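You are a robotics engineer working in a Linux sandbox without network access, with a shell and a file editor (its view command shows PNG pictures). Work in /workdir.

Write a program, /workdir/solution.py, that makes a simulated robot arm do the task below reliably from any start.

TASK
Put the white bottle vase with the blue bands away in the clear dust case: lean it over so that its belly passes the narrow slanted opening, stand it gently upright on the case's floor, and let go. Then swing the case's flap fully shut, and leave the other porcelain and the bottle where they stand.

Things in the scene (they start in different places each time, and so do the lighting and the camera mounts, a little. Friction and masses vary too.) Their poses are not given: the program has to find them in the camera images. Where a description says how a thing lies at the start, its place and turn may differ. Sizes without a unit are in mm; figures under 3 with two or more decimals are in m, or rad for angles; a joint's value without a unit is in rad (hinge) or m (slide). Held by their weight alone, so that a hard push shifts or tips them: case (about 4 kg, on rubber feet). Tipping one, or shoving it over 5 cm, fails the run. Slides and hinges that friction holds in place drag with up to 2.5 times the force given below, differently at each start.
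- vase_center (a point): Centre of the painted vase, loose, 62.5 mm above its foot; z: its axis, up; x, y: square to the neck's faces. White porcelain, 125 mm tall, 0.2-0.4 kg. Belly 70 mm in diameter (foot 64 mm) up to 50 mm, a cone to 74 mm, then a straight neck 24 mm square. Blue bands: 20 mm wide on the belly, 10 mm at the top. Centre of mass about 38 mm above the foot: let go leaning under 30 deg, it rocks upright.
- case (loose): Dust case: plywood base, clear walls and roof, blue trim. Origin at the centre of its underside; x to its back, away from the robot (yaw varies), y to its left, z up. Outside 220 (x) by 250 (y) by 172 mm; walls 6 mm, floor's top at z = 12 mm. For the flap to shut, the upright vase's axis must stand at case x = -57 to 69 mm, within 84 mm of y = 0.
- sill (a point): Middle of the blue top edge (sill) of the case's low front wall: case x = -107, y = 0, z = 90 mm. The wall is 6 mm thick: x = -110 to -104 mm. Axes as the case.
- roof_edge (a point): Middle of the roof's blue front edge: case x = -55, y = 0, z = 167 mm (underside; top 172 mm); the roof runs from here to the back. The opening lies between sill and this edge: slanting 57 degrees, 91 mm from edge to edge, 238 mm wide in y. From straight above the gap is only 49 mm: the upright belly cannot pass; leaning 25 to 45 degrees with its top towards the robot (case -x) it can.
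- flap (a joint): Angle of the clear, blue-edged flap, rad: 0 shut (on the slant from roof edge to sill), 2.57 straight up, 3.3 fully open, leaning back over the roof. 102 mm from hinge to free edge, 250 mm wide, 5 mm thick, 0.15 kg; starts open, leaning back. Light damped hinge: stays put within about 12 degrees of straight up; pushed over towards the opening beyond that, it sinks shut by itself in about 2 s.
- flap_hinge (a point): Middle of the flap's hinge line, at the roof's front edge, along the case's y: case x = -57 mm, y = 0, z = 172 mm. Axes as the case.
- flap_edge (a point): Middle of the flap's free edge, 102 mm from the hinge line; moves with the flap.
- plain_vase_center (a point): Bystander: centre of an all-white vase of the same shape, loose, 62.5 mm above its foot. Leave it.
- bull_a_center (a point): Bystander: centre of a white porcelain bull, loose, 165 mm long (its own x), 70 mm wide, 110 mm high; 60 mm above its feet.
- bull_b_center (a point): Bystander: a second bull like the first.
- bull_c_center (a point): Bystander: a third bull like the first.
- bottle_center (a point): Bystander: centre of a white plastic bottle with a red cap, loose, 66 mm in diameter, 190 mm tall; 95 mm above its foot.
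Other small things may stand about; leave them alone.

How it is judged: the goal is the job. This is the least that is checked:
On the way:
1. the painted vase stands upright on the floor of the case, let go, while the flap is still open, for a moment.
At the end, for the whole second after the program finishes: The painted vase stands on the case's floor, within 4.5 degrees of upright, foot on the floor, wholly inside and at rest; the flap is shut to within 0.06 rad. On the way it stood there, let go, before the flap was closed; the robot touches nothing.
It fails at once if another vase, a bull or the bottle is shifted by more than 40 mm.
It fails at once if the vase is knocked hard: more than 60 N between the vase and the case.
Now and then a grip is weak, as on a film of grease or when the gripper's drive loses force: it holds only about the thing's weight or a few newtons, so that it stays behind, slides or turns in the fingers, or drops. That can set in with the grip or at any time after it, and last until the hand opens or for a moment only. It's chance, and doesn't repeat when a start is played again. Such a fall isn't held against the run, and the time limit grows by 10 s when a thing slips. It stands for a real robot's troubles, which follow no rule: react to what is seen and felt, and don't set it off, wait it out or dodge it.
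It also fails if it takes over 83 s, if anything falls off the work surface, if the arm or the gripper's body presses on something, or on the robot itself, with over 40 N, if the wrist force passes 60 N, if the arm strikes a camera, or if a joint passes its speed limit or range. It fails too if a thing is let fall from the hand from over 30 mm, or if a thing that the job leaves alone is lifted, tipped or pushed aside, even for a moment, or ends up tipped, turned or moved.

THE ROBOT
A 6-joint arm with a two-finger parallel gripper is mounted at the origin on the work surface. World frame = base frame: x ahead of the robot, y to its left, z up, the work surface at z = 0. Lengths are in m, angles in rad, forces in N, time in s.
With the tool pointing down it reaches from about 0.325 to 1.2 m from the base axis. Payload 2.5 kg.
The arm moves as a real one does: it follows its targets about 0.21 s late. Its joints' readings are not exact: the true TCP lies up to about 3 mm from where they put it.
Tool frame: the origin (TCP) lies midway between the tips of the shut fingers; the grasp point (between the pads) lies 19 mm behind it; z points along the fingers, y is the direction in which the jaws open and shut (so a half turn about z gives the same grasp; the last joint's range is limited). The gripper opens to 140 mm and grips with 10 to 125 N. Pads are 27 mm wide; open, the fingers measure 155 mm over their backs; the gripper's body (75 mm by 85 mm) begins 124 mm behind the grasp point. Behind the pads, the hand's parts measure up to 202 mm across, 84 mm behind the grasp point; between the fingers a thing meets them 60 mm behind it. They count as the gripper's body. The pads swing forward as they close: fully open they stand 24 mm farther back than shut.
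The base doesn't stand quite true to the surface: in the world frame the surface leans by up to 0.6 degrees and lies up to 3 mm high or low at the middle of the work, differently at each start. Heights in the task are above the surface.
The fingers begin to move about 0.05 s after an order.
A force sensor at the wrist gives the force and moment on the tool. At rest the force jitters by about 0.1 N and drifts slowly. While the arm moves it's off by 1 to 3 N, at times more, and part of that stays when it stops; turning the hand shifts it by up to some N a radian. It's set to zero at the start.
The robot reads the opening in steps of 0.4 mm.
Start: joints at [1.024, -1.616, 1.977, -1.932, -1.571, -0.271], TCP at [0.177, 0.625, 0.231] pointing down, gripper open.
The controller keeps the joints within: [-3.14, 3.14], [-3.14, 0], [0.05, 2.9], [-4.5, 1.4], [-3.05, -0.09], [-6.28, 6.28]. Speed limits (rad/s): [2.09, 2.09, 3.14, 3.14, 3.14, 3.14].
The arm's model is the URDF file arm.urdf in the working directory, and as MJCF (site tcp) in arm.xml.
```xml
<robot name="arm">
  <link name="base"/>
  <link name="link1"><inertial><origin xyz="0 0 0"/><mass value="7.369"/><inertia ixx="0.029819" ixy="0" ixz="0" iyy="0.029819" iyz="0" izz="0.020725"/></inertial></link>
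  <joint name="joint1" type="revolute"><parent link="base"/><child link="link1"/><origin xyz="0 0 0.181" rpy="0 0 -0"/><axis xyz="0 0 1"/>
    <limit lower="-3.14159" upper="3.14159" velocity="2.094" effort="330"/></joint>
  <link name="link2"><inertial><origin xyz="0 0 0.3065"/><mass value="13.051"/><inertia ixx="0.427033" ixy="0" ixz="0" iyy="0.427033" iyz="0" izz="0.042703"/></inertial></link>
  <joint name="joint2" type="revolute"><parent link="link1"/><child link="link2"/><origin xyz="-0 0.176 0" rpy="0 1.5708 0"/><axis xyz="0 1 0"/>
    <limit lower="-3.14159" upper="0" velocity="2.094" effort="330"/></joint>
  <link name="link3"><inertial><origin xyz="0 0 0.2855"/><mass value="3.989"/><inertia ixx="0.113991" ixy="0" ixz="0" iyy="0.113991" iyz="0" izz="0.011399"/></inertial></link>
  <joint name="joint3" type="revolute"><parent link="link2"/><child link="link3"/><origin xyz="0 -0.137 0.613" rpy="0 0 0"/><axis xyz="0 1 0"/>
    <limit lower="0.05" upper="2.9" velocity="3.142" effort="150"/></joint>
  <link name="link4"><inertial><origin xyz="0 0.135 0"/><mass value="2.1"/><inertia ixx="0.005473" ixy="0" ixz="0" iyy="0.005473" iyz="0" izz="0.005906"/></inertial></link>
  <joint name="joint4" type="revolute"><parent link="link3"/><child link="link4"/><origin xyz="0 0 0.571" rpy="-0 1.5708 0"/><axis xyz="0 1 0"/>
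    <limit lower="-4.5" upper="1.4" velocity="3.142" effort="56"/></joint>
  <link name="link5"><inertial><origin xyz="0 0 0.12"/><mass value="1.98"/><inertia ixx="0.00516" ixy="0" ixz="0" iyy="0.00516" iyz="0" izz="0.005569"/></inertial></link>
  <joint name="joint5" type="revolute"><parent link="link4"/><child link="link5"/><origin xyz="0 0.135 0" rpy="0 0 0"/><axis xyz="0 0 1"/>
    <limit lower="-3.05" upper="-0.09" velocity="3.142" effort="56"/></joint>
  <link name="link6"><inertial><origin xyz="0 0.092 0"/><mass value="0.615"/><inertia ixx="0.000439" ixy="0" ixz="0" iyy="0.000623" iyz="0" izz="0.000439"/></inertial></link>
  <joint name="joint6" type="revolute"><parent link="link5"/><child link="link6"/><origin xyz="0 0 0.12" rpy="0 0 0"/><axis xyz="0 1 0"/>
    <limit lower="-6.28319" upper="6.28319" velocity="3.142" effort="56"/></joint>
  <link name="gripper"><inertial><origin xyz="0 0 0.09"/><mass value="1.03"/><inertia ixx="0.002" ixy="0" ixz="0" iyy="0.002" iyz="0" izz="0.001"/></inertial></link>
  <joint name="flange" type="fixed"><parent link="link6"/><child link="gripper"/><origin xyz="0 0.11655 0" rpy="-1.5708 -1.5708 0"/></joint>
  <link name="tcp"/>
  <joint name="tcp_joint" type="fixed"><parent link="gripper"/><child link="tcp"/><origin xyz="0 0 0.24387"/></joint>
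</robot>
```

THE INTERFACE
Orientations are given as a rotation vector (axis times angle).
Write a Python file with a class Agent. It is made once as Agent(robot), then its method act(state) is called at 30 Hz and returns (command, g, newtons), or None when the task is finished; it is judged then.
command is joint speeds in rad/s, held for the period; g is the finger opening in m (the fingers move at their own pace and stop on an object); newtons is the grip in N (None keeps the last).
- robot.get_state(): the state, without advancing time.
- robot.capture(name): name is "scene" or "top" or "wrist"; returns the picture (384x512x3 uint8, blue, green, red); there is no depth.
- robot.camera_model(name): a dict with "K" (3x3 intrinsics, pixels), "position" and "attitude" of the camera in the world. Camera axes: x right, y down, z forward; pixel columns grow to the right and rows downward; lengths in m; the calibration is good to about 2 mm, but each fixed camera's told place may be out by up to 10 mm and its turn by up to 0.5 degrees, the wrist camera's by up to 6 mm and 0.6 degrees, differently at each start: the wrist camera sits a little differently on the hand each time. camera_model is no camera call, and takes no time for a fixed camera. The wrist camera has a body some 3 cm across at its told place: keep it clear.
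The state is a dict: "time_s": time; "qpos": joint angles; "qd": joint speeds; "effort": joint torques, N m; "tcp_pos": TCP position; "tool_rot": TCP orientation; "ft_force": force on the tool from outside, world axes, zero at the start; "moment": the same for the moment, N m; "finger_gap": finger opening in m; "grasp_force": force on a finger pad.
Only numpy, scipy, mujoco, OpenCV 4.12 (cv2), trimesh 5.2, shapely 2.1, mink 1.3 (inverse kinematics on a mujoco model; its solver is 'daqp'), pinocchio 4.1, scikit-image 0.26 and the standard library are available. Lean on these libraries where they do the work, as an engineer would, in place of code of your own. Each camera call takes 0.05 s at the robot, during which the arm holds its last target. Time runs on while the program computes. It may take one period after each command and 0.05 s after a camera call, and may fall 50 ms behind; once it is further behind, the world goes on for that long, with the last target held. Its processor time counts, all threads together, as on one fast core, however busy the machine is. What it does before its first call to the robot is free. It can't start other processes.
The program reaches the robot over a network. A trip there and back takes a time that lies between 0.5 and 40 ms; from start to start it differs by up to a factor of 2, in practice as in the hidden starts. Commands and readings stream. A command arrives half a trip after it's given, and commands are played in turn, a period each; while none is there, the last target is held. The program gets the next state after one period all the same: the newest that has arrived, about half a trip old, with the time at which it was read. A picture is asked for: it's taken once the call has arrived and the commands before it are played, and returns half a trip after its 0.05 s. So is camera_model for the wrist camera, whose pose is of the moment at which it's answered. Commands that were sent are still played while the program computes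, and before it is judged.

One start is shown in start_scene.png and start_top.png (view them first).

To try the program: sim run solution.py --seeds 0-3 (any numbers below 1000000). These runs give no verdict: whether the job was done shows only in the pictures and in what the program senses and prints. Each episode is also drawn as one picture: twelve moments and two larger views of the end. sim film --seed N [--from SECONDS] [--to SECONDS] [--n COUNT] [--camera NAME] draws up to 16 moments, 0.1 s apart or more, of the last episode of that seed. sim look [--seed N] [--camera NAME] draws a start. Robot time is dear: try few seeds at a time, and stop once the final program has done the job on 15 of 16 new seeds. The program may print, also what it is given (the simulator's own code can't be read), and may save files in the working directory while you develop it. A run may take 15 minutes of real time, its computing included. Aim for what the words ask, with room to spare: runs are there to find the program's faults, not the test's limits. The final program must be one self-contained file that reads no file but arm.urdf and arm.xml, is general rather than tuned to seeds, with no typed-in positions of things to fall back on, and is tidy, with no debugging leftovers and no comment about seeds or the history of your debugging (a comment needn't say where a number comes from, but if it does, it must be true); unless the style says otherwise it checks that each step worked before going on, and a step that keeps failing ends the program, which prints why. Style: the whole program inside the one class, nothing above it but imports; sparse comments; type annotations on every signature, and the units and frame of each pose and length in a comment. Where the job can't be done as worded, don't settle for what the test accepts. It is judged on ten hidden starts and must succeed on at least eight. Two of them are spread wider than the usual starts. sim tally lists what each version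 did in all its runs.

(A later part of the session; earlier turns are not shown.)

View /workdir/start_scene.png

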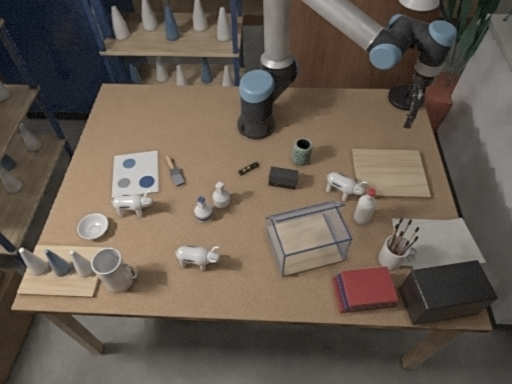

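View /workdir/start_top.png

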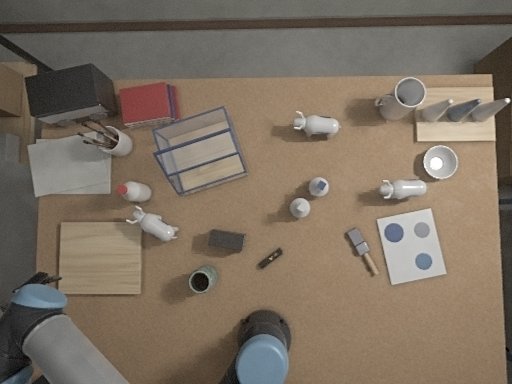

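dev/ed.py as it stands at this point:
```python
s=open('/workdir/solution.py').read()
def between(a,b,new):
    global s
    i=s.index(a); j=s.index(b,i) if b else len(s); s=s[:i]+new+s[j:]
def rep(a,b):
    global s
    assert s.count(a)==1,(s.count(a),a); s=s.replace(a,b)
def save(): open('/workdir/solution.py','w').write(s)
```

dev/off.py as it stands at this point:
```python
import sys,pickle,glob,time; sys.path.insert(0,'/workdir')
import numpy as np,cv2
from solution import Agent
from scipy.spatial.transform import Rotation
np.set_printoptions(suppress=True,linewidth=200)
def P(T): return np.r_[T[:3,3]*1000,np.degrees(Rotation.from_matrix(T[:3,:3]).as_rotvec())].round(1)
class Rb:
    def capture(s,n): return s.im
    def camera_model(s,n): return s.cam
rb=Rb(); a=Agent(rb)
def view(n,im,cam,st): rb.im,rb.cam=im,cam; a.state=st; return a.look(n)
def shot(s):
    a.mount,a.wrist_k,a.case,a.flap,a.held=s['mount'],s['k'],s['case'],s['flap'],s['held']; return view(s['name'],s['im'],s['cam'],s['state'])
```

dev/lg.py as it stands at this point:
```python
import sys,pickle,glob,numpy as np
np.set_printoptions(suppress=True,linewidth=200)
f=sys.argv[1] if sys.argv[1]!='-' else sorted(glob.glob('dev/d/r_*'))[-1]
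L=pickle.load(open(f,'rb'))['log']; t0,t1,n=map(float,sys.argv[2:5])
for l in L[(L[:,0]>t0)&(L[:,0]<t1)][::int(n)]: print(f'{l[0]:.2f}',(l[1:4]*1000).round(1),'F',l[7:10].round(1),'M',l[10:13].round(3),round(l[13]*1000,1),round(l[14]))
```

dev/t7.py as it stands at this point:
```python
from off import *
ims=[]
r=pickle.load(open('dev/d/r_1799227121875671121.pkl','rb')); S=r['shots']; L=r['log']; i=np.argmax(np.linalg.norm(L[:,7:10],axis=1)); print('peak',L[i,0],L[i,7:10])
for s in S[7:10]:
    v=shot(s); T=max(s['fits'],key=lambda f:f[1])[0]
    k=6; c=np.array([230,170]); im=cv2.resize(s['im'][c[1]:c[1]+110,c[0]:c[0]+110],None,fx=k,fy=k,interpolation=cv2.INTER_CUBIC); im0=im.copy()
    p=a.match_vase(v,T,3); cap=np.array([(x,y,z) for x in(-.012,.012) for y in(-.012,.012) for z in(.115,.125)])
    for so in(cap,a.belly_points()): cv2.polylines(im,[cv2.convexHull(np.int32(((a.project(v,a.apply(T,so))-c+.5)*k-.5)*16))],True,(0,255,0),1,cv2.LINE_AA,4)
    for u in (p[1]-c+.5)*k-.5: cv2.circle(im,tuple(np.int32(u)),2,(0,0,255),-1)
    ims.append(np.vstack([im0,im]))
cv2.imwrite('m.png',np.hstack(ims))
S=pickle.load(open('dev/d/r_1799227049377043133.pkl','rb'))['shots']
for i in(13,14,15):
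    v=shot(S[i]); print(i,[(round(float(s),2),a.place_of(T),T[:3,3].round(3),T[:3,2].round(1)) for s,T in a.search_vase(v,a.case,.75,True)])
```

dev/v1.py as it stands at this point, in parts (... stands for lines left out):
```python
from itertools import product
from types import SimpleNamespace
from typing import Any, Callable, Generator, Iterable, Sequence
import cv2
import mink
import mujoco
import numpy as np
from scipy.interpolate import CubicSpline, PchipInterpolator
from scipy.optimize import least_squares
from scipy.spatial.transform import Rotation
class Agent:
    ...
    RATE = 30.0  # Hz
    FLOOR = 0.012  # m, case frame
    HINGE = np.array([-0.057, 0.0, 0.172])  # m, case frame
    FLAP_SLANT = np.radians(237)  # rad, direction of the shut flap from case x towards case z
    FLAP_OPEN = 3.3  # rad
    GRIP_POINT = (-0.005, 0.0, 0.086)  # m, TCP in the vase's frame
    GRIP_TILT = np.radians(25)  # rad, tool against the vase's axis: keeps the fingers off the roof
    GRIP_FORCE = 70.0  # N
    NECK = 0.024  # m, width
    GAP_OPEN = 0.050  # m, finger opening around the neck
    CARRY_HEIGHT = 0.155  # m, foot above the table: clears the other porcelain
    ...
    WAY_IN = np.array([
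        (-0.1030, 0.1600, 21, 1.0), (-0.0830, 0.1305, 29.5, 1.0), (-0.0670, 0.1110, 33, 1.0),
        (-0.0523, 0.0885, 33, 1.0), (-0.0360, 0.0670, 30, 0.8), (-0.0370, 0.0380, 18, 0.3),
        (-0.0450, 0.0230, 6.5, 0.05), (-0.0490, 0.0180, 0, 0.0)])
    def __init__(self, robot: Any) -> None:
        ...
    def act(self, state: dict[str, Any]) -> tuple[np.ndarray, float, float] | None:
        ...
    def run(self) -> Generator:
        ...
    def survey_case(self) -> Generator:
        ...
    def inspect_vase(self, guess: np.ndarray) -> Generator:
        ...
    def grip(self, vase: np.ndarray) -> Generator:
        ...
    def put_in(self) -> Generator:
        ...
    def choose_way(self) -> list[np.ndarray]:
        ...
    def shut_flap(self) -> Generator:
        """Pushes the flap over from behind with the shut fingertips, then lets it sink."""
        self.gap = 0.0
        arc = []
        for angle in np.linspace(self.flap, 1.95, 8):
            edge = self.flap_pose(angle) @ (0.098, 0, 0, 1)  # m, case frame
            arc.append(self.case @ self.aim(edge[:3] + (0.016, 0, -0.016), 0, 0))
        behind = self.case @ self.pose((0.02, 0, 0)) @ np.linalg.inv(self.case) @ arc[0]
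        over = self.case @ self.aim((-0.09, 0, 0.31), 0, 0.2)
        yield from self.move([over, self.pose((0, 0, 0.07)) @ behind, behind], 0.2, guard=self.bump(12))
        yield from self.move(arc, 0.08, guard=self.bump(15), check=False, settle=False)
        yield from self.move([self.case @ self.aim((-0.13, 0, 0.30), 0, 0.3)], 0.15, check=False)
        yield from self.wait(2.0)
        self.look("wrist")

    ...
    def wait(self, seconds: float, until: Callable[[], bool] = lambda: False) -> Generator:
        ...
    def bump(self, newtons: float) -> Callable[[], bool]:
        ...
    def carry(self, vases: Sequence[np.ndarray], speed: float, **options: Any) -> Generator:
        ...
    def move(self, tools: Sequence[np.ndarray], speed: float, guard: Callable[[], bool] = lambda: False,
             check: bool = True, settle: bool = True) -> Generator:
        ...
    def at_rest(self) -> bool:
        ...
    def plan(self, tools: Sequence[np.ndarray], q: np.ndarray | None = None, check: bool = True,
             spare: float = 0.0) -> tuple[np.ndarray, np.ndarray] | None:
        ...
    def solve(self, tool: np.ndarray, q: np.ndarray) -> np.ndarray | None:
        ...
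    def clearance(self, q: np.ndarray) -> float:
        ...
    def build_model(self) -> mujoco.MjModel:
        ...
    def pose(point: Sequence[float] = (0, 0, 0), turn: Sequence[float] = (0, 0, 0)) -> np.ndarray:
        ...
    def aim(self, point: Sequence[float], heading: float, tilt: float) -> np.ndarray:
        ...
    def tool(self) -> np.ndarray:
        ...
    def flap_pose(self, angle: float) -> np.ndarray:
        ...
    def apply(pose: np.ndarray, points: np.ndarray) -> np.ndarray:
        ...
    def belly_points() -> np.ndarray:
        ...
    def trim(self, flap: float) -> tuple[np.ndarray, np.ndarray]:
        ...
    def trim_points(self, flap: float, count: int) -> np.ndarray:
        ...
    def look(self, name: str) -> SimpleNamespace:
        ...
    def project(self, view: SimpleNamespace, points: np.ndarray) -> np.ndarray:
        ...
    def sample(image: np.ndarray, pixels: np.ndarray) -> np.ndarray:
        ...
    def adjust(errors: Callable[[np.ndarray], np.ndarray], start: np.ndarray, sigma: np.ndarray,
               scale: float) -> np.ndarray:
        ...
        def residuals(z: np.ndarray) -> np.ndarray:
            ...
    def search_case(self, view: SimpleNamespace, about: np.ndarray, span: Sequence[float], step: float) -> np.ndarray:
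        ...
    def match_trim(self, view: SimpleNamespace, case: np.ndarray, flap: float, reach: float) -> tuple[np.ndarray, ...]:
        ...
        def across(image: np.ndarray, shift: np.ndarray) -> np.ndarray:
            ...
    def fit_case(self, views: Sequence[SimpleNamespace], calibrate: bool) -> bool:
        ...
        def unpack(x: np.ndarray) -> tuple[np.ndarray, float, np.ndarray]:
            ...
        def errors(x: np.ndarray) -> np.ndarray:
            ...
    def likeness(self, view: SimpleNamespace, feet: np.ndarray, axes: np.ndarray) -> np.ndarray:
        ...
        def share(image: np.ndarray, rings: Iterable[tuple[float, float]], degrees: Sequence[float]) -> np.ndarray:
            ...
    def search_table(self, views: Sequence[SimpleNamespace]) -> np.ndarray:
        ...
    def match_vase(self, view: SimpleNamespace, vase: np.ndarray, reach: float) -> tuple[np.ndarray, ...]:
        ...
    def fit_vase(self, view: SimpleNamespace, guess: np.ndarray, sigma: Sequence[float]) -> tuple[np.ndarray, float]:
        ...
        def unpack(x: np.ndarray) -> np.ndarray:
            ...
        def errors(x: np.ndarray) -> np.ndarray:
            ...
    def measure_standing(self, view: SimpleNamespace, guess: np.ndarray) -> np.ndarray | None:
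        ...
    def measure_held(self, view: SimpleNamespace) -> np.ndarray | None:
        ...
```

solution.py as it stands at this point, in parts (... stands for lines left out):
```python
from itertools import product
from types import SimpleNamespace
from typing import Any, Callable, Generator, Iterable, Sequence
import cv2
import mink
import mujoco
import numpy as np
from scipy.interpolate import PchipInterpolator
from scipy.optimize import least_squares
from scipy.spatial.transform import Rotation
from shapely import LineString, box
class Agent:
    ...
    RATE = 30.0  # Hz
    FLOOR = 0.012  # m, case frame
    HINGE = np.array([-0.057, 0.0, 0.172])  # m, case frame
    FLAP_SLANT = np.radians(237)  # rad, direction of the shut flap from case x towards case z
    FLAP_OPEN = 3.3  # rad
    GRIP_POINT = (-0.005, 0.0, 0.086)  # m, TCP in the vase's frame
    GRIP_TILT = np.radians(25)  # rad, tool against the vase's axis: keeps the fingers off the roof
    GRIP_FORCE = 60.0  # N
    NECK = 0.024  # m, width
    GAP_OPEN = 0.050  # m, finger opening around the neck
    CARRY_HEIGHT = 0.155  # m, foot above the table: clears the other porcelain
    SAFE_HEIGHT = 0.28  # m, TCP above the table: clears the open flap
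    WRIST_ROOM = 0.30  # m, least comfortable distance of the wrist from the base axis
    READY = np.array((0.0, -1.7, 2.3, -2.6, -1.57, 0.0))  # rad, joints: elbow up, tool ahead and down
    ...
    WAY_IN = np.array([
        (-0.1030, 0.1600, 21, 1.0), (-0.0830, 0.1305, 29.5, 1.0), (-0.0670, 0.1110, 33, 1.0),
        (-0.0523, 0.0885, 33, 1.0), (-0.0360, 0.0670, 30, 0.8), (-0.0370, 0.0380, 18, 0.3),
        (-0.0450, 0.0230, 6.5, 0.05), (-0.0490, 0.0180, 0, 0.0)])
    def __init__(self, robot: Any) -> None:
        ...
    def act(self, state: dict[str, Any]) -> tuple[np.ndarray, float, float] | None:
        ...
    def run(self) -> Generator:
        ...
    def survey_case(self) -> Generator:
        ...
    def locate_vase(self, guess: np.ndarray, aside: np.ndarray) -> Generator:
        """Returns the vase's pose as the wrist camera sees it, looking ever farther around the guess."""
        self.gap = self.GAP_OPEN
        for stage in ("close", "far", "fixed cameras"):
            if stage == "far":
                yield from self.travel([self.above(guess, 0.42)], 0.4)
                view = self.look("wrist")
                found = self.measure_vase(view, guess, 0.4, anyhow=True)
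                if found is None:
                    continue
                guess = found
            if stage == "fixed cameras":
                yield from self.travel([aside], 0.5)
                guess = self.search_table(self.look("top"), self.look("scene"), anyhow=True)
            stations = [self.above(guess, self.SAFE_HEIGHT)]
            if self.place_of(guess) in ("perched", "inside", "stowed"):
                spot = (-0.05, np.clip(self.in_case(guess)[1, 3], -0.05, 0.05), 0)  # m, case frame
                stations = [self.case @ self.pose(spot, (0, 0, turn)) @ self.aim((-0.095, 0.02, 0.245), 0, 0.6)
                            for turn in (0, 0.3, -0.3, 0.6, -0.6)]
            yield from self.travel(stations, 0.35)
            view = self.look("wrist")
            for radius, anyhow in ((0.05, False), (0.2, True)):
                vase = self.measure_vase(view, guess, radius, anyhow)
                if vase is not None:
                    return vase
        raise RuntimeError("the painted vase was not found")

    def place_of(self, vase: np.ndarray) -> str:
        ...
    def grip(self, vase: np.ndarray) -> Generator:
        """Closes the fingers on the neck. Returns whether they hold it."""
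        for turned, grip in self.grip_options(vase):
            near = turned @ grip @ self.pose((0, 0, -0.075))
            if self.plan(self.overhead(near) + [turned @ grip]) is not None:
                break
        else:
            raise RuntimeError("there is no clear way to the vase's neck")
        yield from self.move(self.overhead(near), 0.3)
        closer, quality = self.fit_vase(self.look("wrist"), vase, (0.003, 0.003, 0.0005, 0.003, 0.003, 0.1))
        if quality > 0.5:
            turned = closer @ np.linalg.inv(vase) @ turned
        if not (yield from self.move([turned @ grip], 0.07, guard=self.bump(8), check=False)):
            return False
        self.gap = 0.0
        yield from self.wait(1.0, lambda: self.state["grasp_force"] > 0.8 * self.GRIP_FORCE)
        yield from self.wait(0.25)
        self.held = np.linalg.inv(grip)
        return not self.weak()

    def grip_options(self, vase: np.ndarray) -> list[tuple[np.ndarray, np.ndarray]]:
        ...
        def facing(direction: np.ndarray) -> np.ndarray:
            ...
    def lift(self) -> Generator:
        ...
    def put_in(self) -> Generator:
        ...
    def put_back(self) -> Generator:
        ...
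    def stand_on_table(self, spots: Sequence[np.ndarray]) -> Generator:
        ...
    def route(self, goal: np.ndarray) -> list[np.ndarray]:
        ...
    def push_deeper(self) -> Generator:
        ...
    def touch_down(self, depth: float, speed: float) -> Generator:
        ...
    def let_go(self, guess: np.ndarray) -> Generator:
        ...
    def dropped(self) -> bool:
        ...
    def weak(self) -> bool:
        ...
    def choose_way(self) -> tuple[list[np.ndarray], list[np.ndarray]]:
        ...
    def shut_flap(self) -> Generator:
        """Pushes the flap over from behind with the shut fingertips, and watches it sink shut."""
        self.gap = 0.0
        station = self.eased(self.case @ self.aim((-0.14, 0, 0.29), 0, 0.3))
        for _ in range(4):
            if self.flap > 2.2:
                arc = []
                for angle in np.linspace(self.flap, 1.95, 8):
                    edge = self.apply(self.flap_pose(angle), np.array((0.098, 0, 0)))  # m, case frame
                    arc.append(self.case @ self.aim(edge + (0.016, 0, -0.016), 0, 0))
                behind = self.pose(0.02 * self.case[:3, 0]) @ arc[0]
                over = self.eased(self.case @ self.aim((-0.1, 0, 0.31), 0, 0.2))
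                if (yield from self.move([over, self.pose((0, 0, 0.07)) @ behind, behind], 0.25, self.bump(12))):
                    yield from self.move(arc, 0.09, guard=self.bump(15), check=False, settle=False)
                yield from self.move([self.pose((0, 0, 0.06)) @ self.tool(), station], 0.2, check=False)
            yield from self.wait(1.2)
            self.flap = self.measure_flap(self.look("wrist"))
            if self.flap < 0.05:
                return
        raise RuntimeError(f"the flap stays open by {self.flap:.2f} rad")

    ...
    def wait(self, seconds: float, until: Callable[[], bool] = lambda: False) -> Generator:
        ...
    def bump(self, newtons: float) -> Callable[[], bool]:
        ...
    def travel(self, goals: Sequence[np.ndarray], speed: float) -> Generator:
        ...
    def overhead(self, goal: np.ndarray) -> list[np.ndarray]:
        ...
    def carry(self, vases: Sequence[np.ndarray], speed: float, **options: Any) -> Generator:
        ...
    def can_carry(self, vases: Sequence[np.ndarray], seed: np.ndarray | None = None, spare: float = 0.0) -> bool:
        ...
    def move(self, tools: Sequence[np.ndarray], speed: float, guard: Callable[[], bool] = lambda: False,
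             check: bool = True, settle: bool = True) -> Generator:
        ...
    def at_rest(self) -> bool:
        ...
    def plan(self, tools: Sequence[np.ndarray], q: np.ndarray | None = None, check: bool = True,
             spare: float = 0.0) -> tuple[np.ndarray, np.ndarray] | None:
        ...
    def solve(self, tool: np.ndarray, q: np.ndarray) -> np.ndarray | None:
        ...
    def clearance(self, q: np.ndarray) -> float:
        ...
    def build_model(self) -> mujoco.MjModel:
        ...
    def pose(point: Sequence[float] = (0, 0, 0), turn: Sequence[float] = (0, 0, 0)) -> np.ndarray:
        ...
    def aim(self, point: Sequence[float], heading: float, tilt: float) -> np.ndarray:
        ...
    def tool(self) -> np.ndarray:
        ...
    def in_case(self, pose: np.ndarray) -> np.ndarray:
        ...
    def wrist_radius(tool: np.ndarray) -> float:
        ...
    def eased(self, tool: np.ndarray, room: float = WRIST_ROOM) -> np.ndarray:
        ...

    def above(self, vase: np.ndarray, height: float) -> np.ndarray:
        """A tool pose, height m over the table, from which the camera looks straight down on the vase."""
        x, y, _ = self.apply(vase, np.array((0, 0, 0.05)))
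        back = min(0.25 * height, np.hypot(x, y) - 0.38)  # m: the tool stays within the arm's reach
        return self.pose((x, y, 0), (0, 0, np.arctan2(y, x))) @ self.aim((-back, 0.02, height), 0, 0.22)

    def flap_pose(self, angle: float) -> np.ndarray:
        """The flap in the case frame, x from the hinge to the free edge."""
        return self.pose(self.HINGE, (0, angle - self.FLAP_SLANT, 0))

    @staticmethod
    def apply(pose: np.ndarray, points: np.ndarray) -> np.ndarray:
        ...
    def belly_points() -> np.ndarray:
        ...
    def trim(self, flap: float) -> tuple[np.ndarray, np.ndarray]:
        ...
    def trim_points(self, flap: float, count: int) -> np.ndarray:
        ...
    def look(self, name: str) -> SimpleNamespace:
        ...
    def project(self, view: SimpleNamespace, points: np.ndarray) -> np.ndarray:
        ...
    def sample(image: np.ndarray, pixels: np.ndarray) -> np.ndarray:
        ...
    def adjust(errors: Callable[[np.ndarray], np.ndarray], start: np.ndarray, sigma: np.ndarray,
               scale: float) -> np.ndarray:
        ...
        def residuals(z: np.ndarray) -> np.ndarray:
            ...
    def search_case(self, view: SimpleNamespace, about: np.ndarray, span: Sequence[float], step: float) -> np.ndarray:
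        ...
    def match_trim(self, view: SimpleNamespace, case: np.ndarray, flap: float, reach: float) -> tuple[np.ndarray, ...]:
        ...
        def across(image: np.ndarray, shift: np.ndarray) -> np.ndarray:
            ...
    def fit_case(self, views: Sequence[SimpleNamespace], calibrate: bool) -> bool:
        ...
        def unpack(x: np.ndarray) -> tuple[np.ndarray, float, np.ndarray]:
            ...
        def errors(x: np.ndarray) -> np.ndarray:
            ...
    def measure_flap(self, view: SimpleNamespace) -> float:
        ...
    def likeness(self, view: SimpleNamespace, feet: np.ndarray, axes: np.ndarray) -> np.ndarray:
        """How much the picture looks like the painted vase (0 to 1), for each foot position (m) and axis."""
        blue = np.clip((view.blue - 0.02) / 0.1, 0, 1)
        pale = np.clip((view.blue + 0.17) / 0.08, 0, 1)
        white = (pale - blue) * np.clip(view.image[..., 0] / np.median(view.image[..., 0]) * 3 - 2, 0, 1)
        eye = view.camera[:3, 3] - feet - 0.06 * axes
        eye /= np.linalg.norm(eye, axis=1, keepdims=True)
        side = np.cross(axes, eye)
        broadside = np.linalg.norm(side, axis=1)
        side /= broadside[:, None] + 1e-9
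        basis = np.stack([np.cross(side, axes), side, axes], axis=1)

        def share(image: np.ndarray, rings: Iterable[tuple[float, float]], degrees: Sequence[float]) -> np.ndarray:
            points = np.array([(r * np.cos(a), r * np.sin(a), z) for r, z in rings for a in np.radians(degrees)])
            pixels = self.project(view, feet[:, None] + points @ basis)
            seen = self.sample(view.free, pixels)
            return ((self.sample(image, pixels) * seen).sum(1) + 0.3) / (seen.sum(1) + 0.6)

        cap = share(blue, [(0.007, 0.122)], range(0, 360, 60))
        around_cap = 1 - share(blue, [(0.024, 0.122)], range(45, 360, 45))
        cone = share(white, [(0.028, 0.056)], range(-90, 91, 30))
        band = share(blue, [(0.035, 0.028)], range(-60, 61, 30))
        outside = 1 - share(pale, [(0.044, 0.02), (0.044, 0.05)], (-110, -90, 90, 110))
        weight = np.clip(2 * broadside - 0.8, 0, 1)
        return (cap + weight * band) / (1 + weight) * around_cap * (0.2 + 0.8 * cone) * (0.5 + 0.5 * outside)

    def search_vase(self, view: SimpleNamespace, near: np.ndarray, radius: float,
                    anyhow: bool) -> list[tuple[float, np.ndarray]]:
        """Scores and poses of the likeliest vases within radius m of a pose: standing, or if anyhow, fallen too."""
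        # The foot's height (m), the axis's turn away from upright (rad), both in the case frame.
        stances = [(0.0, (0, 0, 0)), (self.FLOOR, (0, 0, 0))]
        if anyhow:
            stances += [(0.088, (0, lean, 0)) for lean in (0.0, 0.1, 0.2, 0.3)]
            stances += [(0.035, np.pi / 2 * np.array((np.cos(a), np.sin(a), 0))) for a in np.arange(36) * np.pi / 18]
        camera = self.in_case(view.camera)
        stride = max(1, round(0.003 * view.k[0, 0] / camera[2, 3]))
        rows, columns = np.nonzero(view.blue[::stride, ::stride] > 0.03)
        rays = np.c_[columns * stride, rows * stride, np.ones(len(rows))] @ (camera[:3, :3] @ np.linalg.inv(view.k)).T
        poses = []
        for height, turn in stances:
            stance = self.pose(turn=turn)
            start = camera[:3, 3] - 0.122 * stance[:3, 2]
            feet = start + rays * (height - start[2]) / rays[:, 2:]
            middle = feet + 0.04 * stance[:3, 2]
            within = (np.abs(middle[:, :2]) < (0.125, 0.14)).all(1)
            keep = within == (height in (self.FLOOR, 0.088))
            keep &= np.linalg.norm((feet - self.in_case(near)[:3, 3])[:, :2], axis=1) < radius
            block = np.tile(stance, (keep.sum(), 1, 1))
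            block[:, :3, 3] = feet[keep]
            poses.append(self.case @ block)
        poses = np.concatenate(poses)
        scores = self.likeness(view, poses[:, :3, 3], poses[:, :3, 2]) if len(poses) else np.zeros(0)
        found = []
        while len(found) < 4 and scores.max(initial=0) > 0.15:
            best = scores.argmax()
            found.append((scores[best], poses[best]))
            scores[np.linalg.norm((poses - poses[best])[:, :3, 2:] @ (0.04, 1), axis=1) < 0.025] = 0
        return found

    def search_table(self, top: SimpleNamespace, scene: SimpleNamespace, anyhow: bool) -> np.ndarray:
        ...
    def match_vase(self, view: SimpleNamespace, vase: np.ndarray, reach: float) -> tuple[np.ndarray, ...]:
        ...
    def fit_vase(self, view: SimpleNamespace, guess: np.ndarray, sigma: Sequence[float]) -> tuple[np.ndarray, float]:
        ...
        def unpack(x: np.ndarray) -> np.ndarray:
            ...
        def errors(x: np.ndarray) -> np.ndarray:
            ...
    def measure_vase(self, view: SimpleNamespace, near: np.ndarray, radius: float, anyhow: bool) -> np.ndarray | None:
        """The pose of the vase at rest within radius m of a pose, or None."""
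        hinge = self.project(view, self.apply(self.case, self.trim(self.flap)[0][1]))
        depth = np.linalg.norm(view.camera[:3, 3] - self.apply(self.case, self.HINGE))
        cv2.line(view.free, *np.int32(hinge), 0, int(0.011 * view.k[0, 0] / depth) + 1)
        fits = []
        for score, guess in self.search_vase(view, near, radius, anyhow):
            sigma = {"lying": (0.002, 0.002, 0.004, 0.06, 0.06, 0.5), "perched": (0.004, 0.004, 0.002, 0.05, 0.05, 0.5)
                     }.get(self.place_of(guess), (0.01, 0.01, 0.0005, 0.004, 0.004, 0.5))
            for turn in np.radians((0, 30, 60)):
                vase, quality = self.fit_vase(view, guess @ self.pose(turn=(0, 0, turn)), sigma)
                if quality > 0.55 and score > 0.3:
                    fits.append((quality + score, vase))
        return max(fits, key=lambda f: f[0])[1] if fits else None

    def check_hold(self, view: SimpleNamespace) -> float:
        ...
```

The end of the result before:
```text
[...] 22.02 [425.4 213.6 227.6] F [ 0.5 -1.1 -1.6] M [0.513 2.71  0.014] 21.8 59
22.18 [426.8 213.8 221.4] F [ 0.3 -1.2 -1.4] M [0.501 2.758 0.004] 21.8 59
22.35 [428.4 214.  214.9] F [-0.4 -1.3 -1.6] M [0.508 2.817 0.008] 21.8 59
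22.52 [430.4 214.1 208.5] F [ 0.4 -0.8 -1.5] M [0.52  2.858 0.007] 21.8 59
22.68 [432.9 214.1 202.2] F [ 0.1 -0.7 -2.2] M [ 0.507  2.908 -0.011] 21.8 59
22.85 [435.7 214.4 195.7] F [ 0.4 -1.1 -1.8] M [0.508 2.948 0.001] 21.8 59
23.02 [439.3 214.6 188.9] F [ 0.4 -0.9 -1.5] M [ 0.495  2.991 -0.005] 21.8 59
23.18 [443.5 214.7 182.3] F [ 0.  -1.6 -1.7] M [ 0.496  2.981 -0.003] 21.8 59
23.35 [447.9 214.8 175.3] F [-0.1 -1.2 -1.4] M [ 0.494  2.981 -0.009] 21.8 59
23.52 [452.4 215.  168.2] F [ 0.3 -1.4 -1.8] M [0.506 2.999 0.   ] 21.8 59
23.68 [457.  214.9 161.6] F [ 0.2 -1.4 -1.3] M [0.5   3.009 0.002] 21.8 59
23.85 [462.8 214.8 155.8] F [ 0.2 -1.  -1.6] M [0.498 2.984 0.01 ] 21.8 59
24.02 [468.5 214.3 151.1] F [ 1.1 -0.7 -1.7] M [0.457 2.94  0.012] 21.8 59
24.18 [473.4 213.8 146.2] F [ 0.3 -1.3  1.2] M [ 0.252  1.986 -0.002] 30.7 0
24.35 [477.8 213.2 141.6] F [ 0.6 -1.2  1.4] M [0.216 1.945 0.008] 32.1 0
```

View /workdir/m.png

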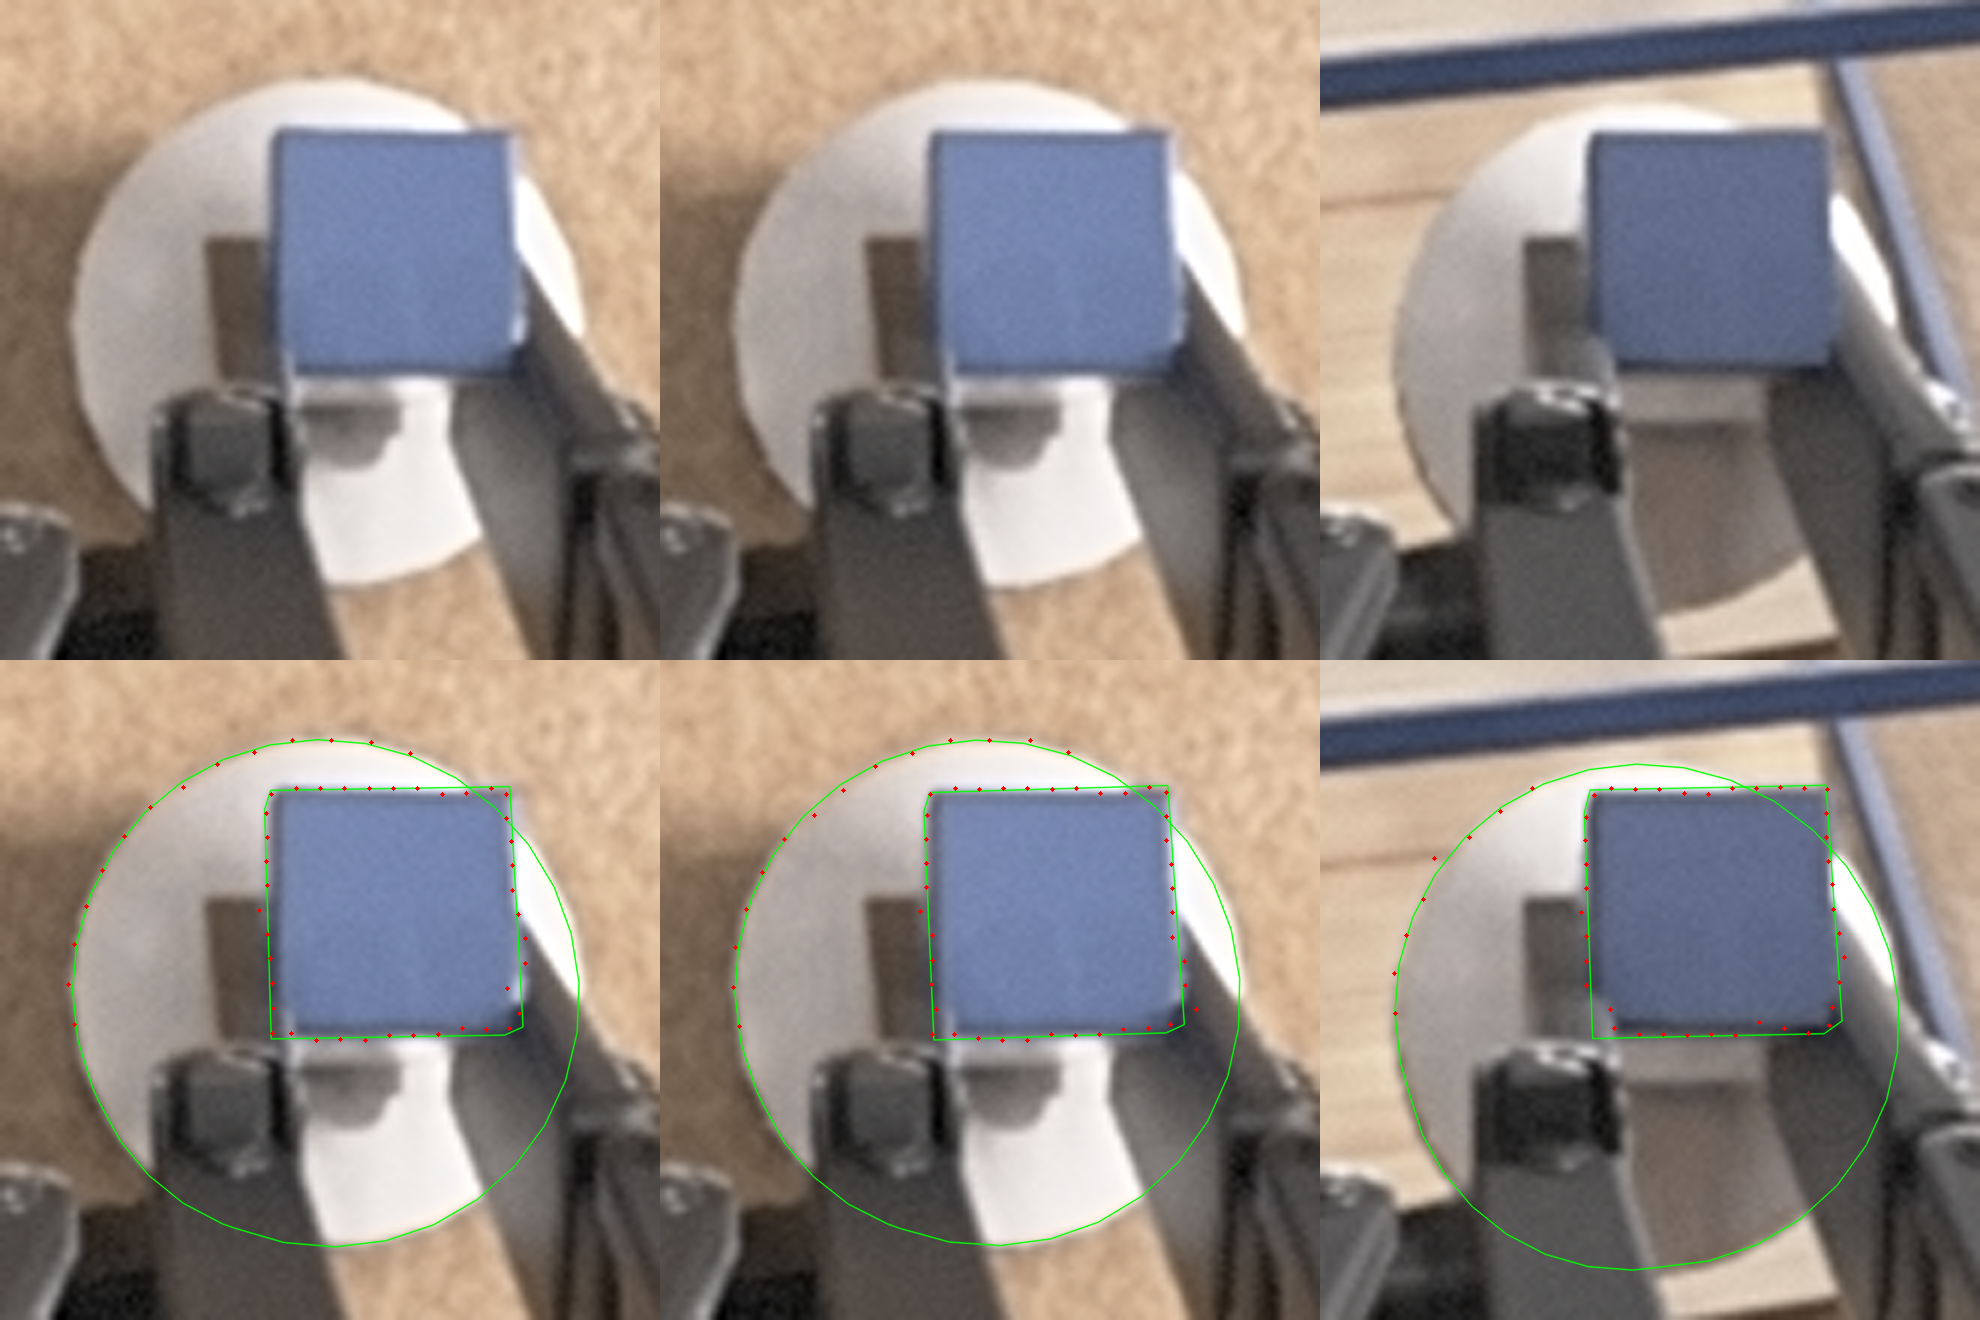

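```bash
cd /workdir; cat > dev/e6.py <<'E'
from ed import *
rep('''            if stage == "far":
''','''            if stage == "far":
                self.gap = 0.14  # m: the fingers hide less
''')
rep('''        """Closes the fingers on the neck. Returns whether they hold it."""
''','''        """Closes the fingers on the neck. Returns whether they hold it."""
        self.gap = self.GAP_OPEN
''')
between("        back = min(0.25 * height","    def flap_pose",'''        back = height - 0.215  # m: puts the vase above the fingers in the picture
        outwards = max(0.0, 0.38 + back - np.hypot(x, y)) / height  # rad: keeps the tool within reach
        stand = self.pose((x, y, 0), (0, 0, np.arctan2(y, x))) @ self.pose(turn=(0, outwards, 0))
        return stand @ self.aim((-back, 0.02, height), 0, 0.22)

''')
rep("the camera looks straight down on the vase","the camera looks down on the vase")
between("        basis = np.stack([np.cross(side, axes)","    def search_vase",'''        around = np.stack([np.cross(side, axes), side, axes], axis=1)
        facing = np.stack([np.cross(side, eye), side, axes], axis=1)

        def share(image: np.ndarray, rings: Iterable[tuple[float, float]], degrees: Sequence[float],
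                  basis: np.ndarray = around) -> np.ndarray:
            # Rings are (radius, height) in m, vase frame; 0 degrees is the side towards the camera.
            points = np.array([(r * np.cos(a), r * np.sin(a), z) for r, z in rings for a in np.radians(degrees)])
            pixels = self.project(view, feet[:, None] + points @ basis)
            seen = self.sample(view.free, pixels)
            return ((self.sample(image, pixels) * seen).sum(1) + 0.25) / (seen.sum(1) + 0.6)

        cap = share(blue, [(0.007, 0.121)], range(0, 360, 60))
        around_cap = 1 - share(blue, [(0.024, 0.121)], range(0, 360, 45), facing)
        cone = share(white, [(0.028, 0.056)], range(-90, 91, 30))
        neck = share(white, [(0.007, 0.08), (0.007, 0.097)], (-90, 90))
        band = share(blue, [(0.035, 0.028)], range(-60, 61, 30))
        outside = 1 - share(pale, [(0.044, 0.02), (0.044, 0.05)], (-110, -90, 90, 110))
        weight = np.clip(2 * broadside - 0.8, 0, 1)
        marks = (cap + weight * band * (0.5 + 0.5 * neck) * 2) / (1 + 2 * weight)
        return marks * around_cap ** 2 * (0.2 + 0.8 * cone) * (0.5 + 0.5 * outside)

''')
rep("while len(found) < 4 and scores.max(initial=0) > 0.15:","while len(found) < 5 and scores.max(initial=0) > 0.2:")
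rep("scores[np.linalg.norm((poses - poses[best])[:, :3, 2:] @ (0.04, 1), axis=1) < 0.025] = 0","scores[np.linalg.norm((poses - poses[best])[:, :3, 2:] * (0.06, 1), axis=(1, 2)) < 0.04] = 0")
rep("if quality > 0.55 and score > 0.3:","if quality > 0.55:")
save()
E
python3 dev/e6.py; cat > dev/t8.py <<'E'
from off import *
S=pickle.load(open('dev/d/r_1799227049377043133.pkl','rb'))['shots']
for i in(12,13,14,15):
    v=shot(S[i]); print(i,[(round(float(s),2),a.place_of(T),T[:3,3].round(3),T[:3,2].round(1)) for s,T in a.search_vase(v,a.case,.75,True)][:3])
    if i in(12,15): r=a.measure_vase(v,a.case,.5,True); print(r is not None and (P(r),a.match_vase(v,r,3)[3]))
print(P(a.search_table(shot(S[13]),shot(S[14]),True)))
for f in sorted(glob.glob('dev/d/r_*')):
    S=pickle.load(open(f,'rb'))['shots']; t,sc=shot(S[0]),shot(S[1]); a.case=S[2]['case']
    shifts = np.array([(x,y,0) for x in np.arange(-0.024, 0.025, 0.004) for y in np.arange(-0.024, 0.025, 0.004)])
    print([(round(float(s),2),round(float(a.likeness(sc,v[:3,3]+shifts,np.tile(v[:3,2],(len(shifts),1))).max()),2)) for s,v in a.search_vase(t,a.case,.75,False)],end=' | ')
    for s in S[5:]:
        if len(s['fits'])>=3 and max(f[1] for f in s['fits'])>.55 and s['held'] is None:
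            v=shot(s); T=max(s['fits'],key=lambda f:f[1])[0]; r=a.measure_vase(v,T,.05,False); print(round(float(a.search_vase(v,T,.05,False)[0][0]),2),round(a.match_vase(v,r,3)[3],2),end='; ')
    print()
E
python3 dev/t8.py | sed 's/array//g'; python3 dev/lg.py dev/d/r_1799227121875671121.pkl 31 35 3
```

```text
12 [(0.58, 'table', ([0.341, 0.267, 0.   ]), ([ 0., -0.,  1.])), (0.39, 'table', ([ 0.664,  0.102, -0.002]), ([ 0., -0.,  1.])), (0.37, 'perched', ([0.618, 0.142, 0.087]), ([ 0., -0.,  1.]))]
False
13 [(0.42, 'table', ([0.347, 0.255, 0.   ]), ([ 0., -0.,  1.])), (0.34, 'lying', ([0.612, 0.402, 0.036]), ([ 1., -0., -0.])), (0.33, 'inside', ([0.61 , 0.142, 0.011]), ([ 0., -0.,  1.]))]
14 []
15 [(0.5, 'table', ([0.335, 0.263, 0.   ]), ([ 0., -0.,  1.])), (0.34, 'lying', ([0.376, 0.263, 0.035]), ([-1.,  0.,  0.])), (0.31, 'lying', ([0.754, 0.15 , 0.033]), ([-1. , -0.1,  0. ]))]
False
[347.1 255.2   0.1   0.4   0.1  -1.9]
[(0.76, 0.24), (0.33, 0.07), (0.24, 0.03)] | 0.8 0.99; 0.55 0.88; 
[(0.78, 0.25), (0.52, 0.03), (0.41, 0.06), (0.34, 0.03), (0.32, 0.05)] | 0.83 1.0; 0.61 0.98; 
[(0.81, 0.25), (0.27, 0.03), (0.25, 0.03), (0.23, 0.06)] | 0.84 1.0; 0.52 0.79; 
[(0.8, 0.19), (0.28, 0.03), (0.25, 0.03), (0.24, 0.03)] | 0.82 0.96; 0.55 0.9; 
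[(0.8, 0.14), (0.26, 0.03), (0.24, 0.02)] | 0.83 0.92; 0.83 0.98; 0.5 0.83; 
[(0.79, 0.14), (0.33, 0.03), (0.33, 0.03), (0.28, 0.03), (0.25, 0.04)] | 0.85 0.94; 
[(0.58, 0.3)] | 0.84 1.0; 
[(0.79, 0.14), (0.33, 0.03), (0.33, 0.03), (0.28, 0.03), (0.25, 0.04)] | 0.85 0.92; 0.84 0.95; 
[(0.58, 0.3)] | 0.84 1.0; 0.26 0.86; 
31.01 [605.3 208.  233.5] F [ 0.6 -1.5 -0.6] M [-0.043 -0.029  0.037] 0.0 0
31.11 [605.5 208.  230.7] F [ 0.6 -1.1 -0.2] M [-0.036 -0.027  0.036] 0.0 0
31.21 [605.6 208.  229.6] F [ 0.6 -1.1  0. ] M [-0.043 -0.025  0.035] 0.0 0
31.31 [605.6 208.  229.3] F [ 0.4 -1.1  0.1] M [-0.038 -0.035  0.041] 0.0 0
31.41 [605.6 208.  229.1] F [ 0.5 -1.1  0.2] M [-0.039 -0.03   0.04 ] 0.0 0
31.51 [605.6 208.  229. ] F [ 0.5 -1.2  0.1] M [-0.044 -0.037  0.035] 0.0 0
31.61 [605.2 208.  228.9] F [ 0.5 -1.2  0. ] M [-0.043 -0.067  0.036] 0.0 0
31.71 [603.2 208.  228.4] F [ 0.9 -1.1 -0. ] M [-0.031 -0.104  0.042] 0.0 0
31.81 [598.6 207.8 227.6] F [ 0.4 -1.2 -0.1] M [-0.039 -0.082  0.031] 0.0 0
31.91 [592.3 207.7 227.9] F [ 0.4 -1.  -0.3] M [-0.038 -0.036  0.037] 0.0 0
32.01 [586.2 207.6 230.8] F [ 4.4 -0.7  2.7] M [-0.048 -1.463  0.036] 0.0 2
32.11 [580.  207.4 235.8] F [ 7.2 -1.3  6.7] M [-0.101 -2.078  0.032] 0.0 3
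32.21 [572.6 207.3 240.7] F [ 3.6 -1.2  3.3] M [-0.07  -1.147  0.041] -0.0 2
32.31 [564.4 207.1 244.5] F [ 2.5 -1.7  2.7] M [-0.067 -0.701  0.04 ] -0.0 1
32.41 [556.1 206.9 248. ] F [ 2.3 -1.3  2. ] M [-0.092 -0.508  0.048] -0.0 1
32.51 [547.5 206.7 250.9] F [ 1.7 -1.5  1.2] M [-0.092 -0.384  0.041] -0.0 1
32.61 [538.8 206.6 253. ] F [ 1.5 -1.1  1.3] M [-0.094 -0.306  0.044] -0.0 0
32.71 [529.9 206.4 254.4] F [ 1.2 -1.4  0.1] M [-0.085 -0.243  0.042] -0.0 0
32.81 [521.  206.2 254.9] F [ 1.8 -0.6 -0. ] M [-0.066 -0.234  0.048] 0.0 0
32.91 [512.1 206.  254.7] F [ 1.3 -0.5  0.2] M [-0.071 -0.24   0.048] 0.0 0
33.01 [503.2 205.8 253.6] F [ 1.1 -0.8  1. ] M [-0.121 -0.159  0.046] 0.0 0
33.11 [494.5 205.7 251.7] F [ 1.  -1.7  0.7] M [-0.169 -0.153  0.05 ] 0.0 0
33.21 [485.9 205.5 249. ] F [ 0.3 -1.4  0.5] M [-0.071 -0.143  0.05 ] 0.0 0
33.31 [477.9 205.4 245.7] F [ 0.4 -0.9  0.3] M [-0.055 -0.061  0.036] 0.0 0
33.41 [471.3 205.2 242.4] F [-0.1 -1.4 -0.2] M [-0.046  0.024  0.047] 0.0 0
33.51 [466.9 205.2 239.9] F [ 0.3 -0.8 -0.2] M [-0.047  0.017  0.043] 0.0 0
33.61 [464.6 205.1 238.6] F [ 0.3 -1.2  0.2] M [-0.048 -0.     0.044] 0.0 0
33.71 [463.7 205.1 238.1] F [ 0.4 -1.   0.1] M [-0.043 -0.011  0.037] 0.0 0
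33.81 [463.3 205.1 238.5] F [ 0.5 -1.1 -0.2] M [-0.045 -0.019  0.038] 0.0 0
33.91 [463.2 205.1 241.8] F [ 0.5 -0.6 -0.3] M [-0.03  -0.021  0.032] 0.0 0
34.01 [463.6 205.1 250.4] F [ 0.3 -1.  -0.7] M [-0.036 -0.03   0.044] 0.0 0
34.11 [464.4 205.1 264.4] F [ 0.6 -1.2 -1.1] M [-0.041 -0.02   0.042] 0.0 0
34.21 [465.4 205.1 281.4] F [ 2.4 -1.6  1.4] M [-0.023 -0.347  0.039] 0.0 0
34.31 [461.7 205.  291.5] F [ 2.3 -1.6  0.2] M [-0.035 -0.208  0.042] 0.0 0
34.41 [452.8 204.8 294.7] F [ 1.7 -1.   0.9] M [-0.041  0.094  0.04 ] 0.0 0
34.51 [442.3 204.6 294.8] F [ 0.2 -1.2 -0.7] M [-0.058  0.388  0.048] 0.0 0
34.61 [433.  204.4 293.8] F [-0.4 -1.  -0.1] M [-0.056  0.64   0.04 ] 0.0 0
34.71 [426.5 204.2 292.9] F [-0.6 -0.9  0.1] M [-0.069  0.756  0.034] 0.0 0
34.81 [423.3 204.1 292.4] F [-0.1 -1.4  0.3] M [-0.057  0.725  0.031] 0.0 0
34.91 [421.9 204.1 292.1] F [ 0.5 -1.2  0.4] M [-0.063  0.695  0.035] 0.0 0
```

```bash
cd /workdir; cat > dev/e7.py <<'E'
from ed import *
rep("np.clip((view.blue - 0.02) / 0.1, 0, 1)","np.clip((view.blue - 0.01) / 0.07, 0, 1)")
rep("            start = camera[:3, 3] - 0.122 * stance[:3, 2]\n","""            # Each blue pixel is taken for the vase's top or, if the vase lies, for its belly band.
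            paint = 0.122 * stance[:3, 2] if stance[2, 2] > 0.5 else 0.028 * stance[:3, 2] + (0, 0, 0.033)
            start = camera[:3, 3] - paint
""")
rep("np.linspace(self.flap, 1.95, 8)","np.linspace(self.flap + 0.15, 1.95, 9)")
rep("edge + (0.016, 0, -0.016)","edge + (0.021, 0, -0.016)")
rep("                behind = self.pose(0.02 * self.case[:3, 0]) @ arc[0]\n","")
rep("self.pose((0, 0, 0.07)) @ behind, behind], 0.25, self.bump(12))","self.pose((0, 0, 0.08)) @ arc[0], arc[0]], 0.25, self.bump(12))")
rep("self.move(arc, 0.09,","self.move(arc, 0.08,")
rep("np.linspace(self.flap + 0.15, 1.95, 9)","np.linspace(self.flap + 0.15, 1.9, 9)")
rep("scores.max(initial=0) > 0.2","scores.max(initial=0) > 0.15")
save()
E
python3 dev/e7.py; python3 dev/t8.py | sed 's/array//g'
```

```text
12 [(0.57, 'table', ([0.339, 0.268, 0.   ]), ([ 0., -0.,  1.])), (0.37, 'table', ([0.594, 0.39 , 0.013]), ([ 0., -0.,  1.])), (0.35, 'table', ([0.616, 0.126, 0.087]), ([ 0., -0.,  1.]))]
False
13 [(0.4, 'lying', ([0.375, 0.262, 0.035]), ([-1.,  0.,  0.])), (0.39, 'lying', ([0.615, 0.39 , 0.035]), ([ 1. ,  0.1, -0. ])), (0.38, 'table', ([0.347, 0.255, 0.   ]), ([ 0., -0.,  1.]))]
14 [(0.21, 'table', ([0.374, 0.247, 0.   ]), ([ 0., -0.,  1.])), (0.17, 'lying', ([ 0.386, -0.44 ,  0.03 ]), ([ 0.7, -0.7, -0. ])), (0.16, 'lying', ([ 0.423, -0.445,  0.03 ]), ([-1. , -0.1,  0. ]))]
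15 [(0.52, 'lying', ([0.374, 0.261, 0.035]), ([-1.,  0.,  0.])), (0.49, 'table', ([0.335, 0.263, 0.   ]), ([ 0., -0.,  1.])), (0.34, 'lying', ([0.587, 0.117, 0.034]), ([ 1. , -0.2, -0. ]))]
False
[347.1 255.2   0.1   0.4   0.1  -1.9]
[(0.77, 0.36), (0.37, 0.16), (0.27, 0.03), (0.24, 0.03), (0.21, 0.02)] | 0.8 0.99; 0.55 0.88; 
[(0.8, 0.36), (0.45, 0.03), (0.42, 0.11), (0.42, 0.03), (0.27, 0.08)] | 0.84 1.0; 0.61 0.98; 
[(0.82, 0.39), (0.32, 0.03), (0.32, 0.03), (0.28, 0.09), (0.23, 0.03)] | 0.84 1.0; 0.52 0.79; 
[(0.81, 0.32), (0.33, 0.03), (0.32, 0.04), (0.24, 0.02), (0.23, 0.03)] | 0.82 0.96; 0.57 0.9; 
[(0.84, 0.26), (0.35, 0.02), (0.29, 0.03), (0.27, 0.04), (0.2, 0.02)] | 0.83 0.92; 0.83 0.98; 0.52 0.81; 
[(0.79, 0.23), (0.33, 0.08), (0.3, 0.03), (0.29, 0.03), (0.28, 0.07)] | 0.85 0.94; 
[(0.76, 0.47), (0.29, 0.03), (0.25, 0.03), (0.2, 0.03), (0.17, 0.1)] | 0.84 1.0; 
[(0.79, 0.23), (0.33, 0.08), (0.3, 0.03), (0.29, 0.03), (0.28, 0.07)] | 0.85 0.92; 0.84 0.95; 
[(0.76, 0.47), (0.29, 0.03), (0.25, 0.03), (0.2, 0.03), (0.17, 0.1)] | 0.84 1.0; 0.34 0.84;
```

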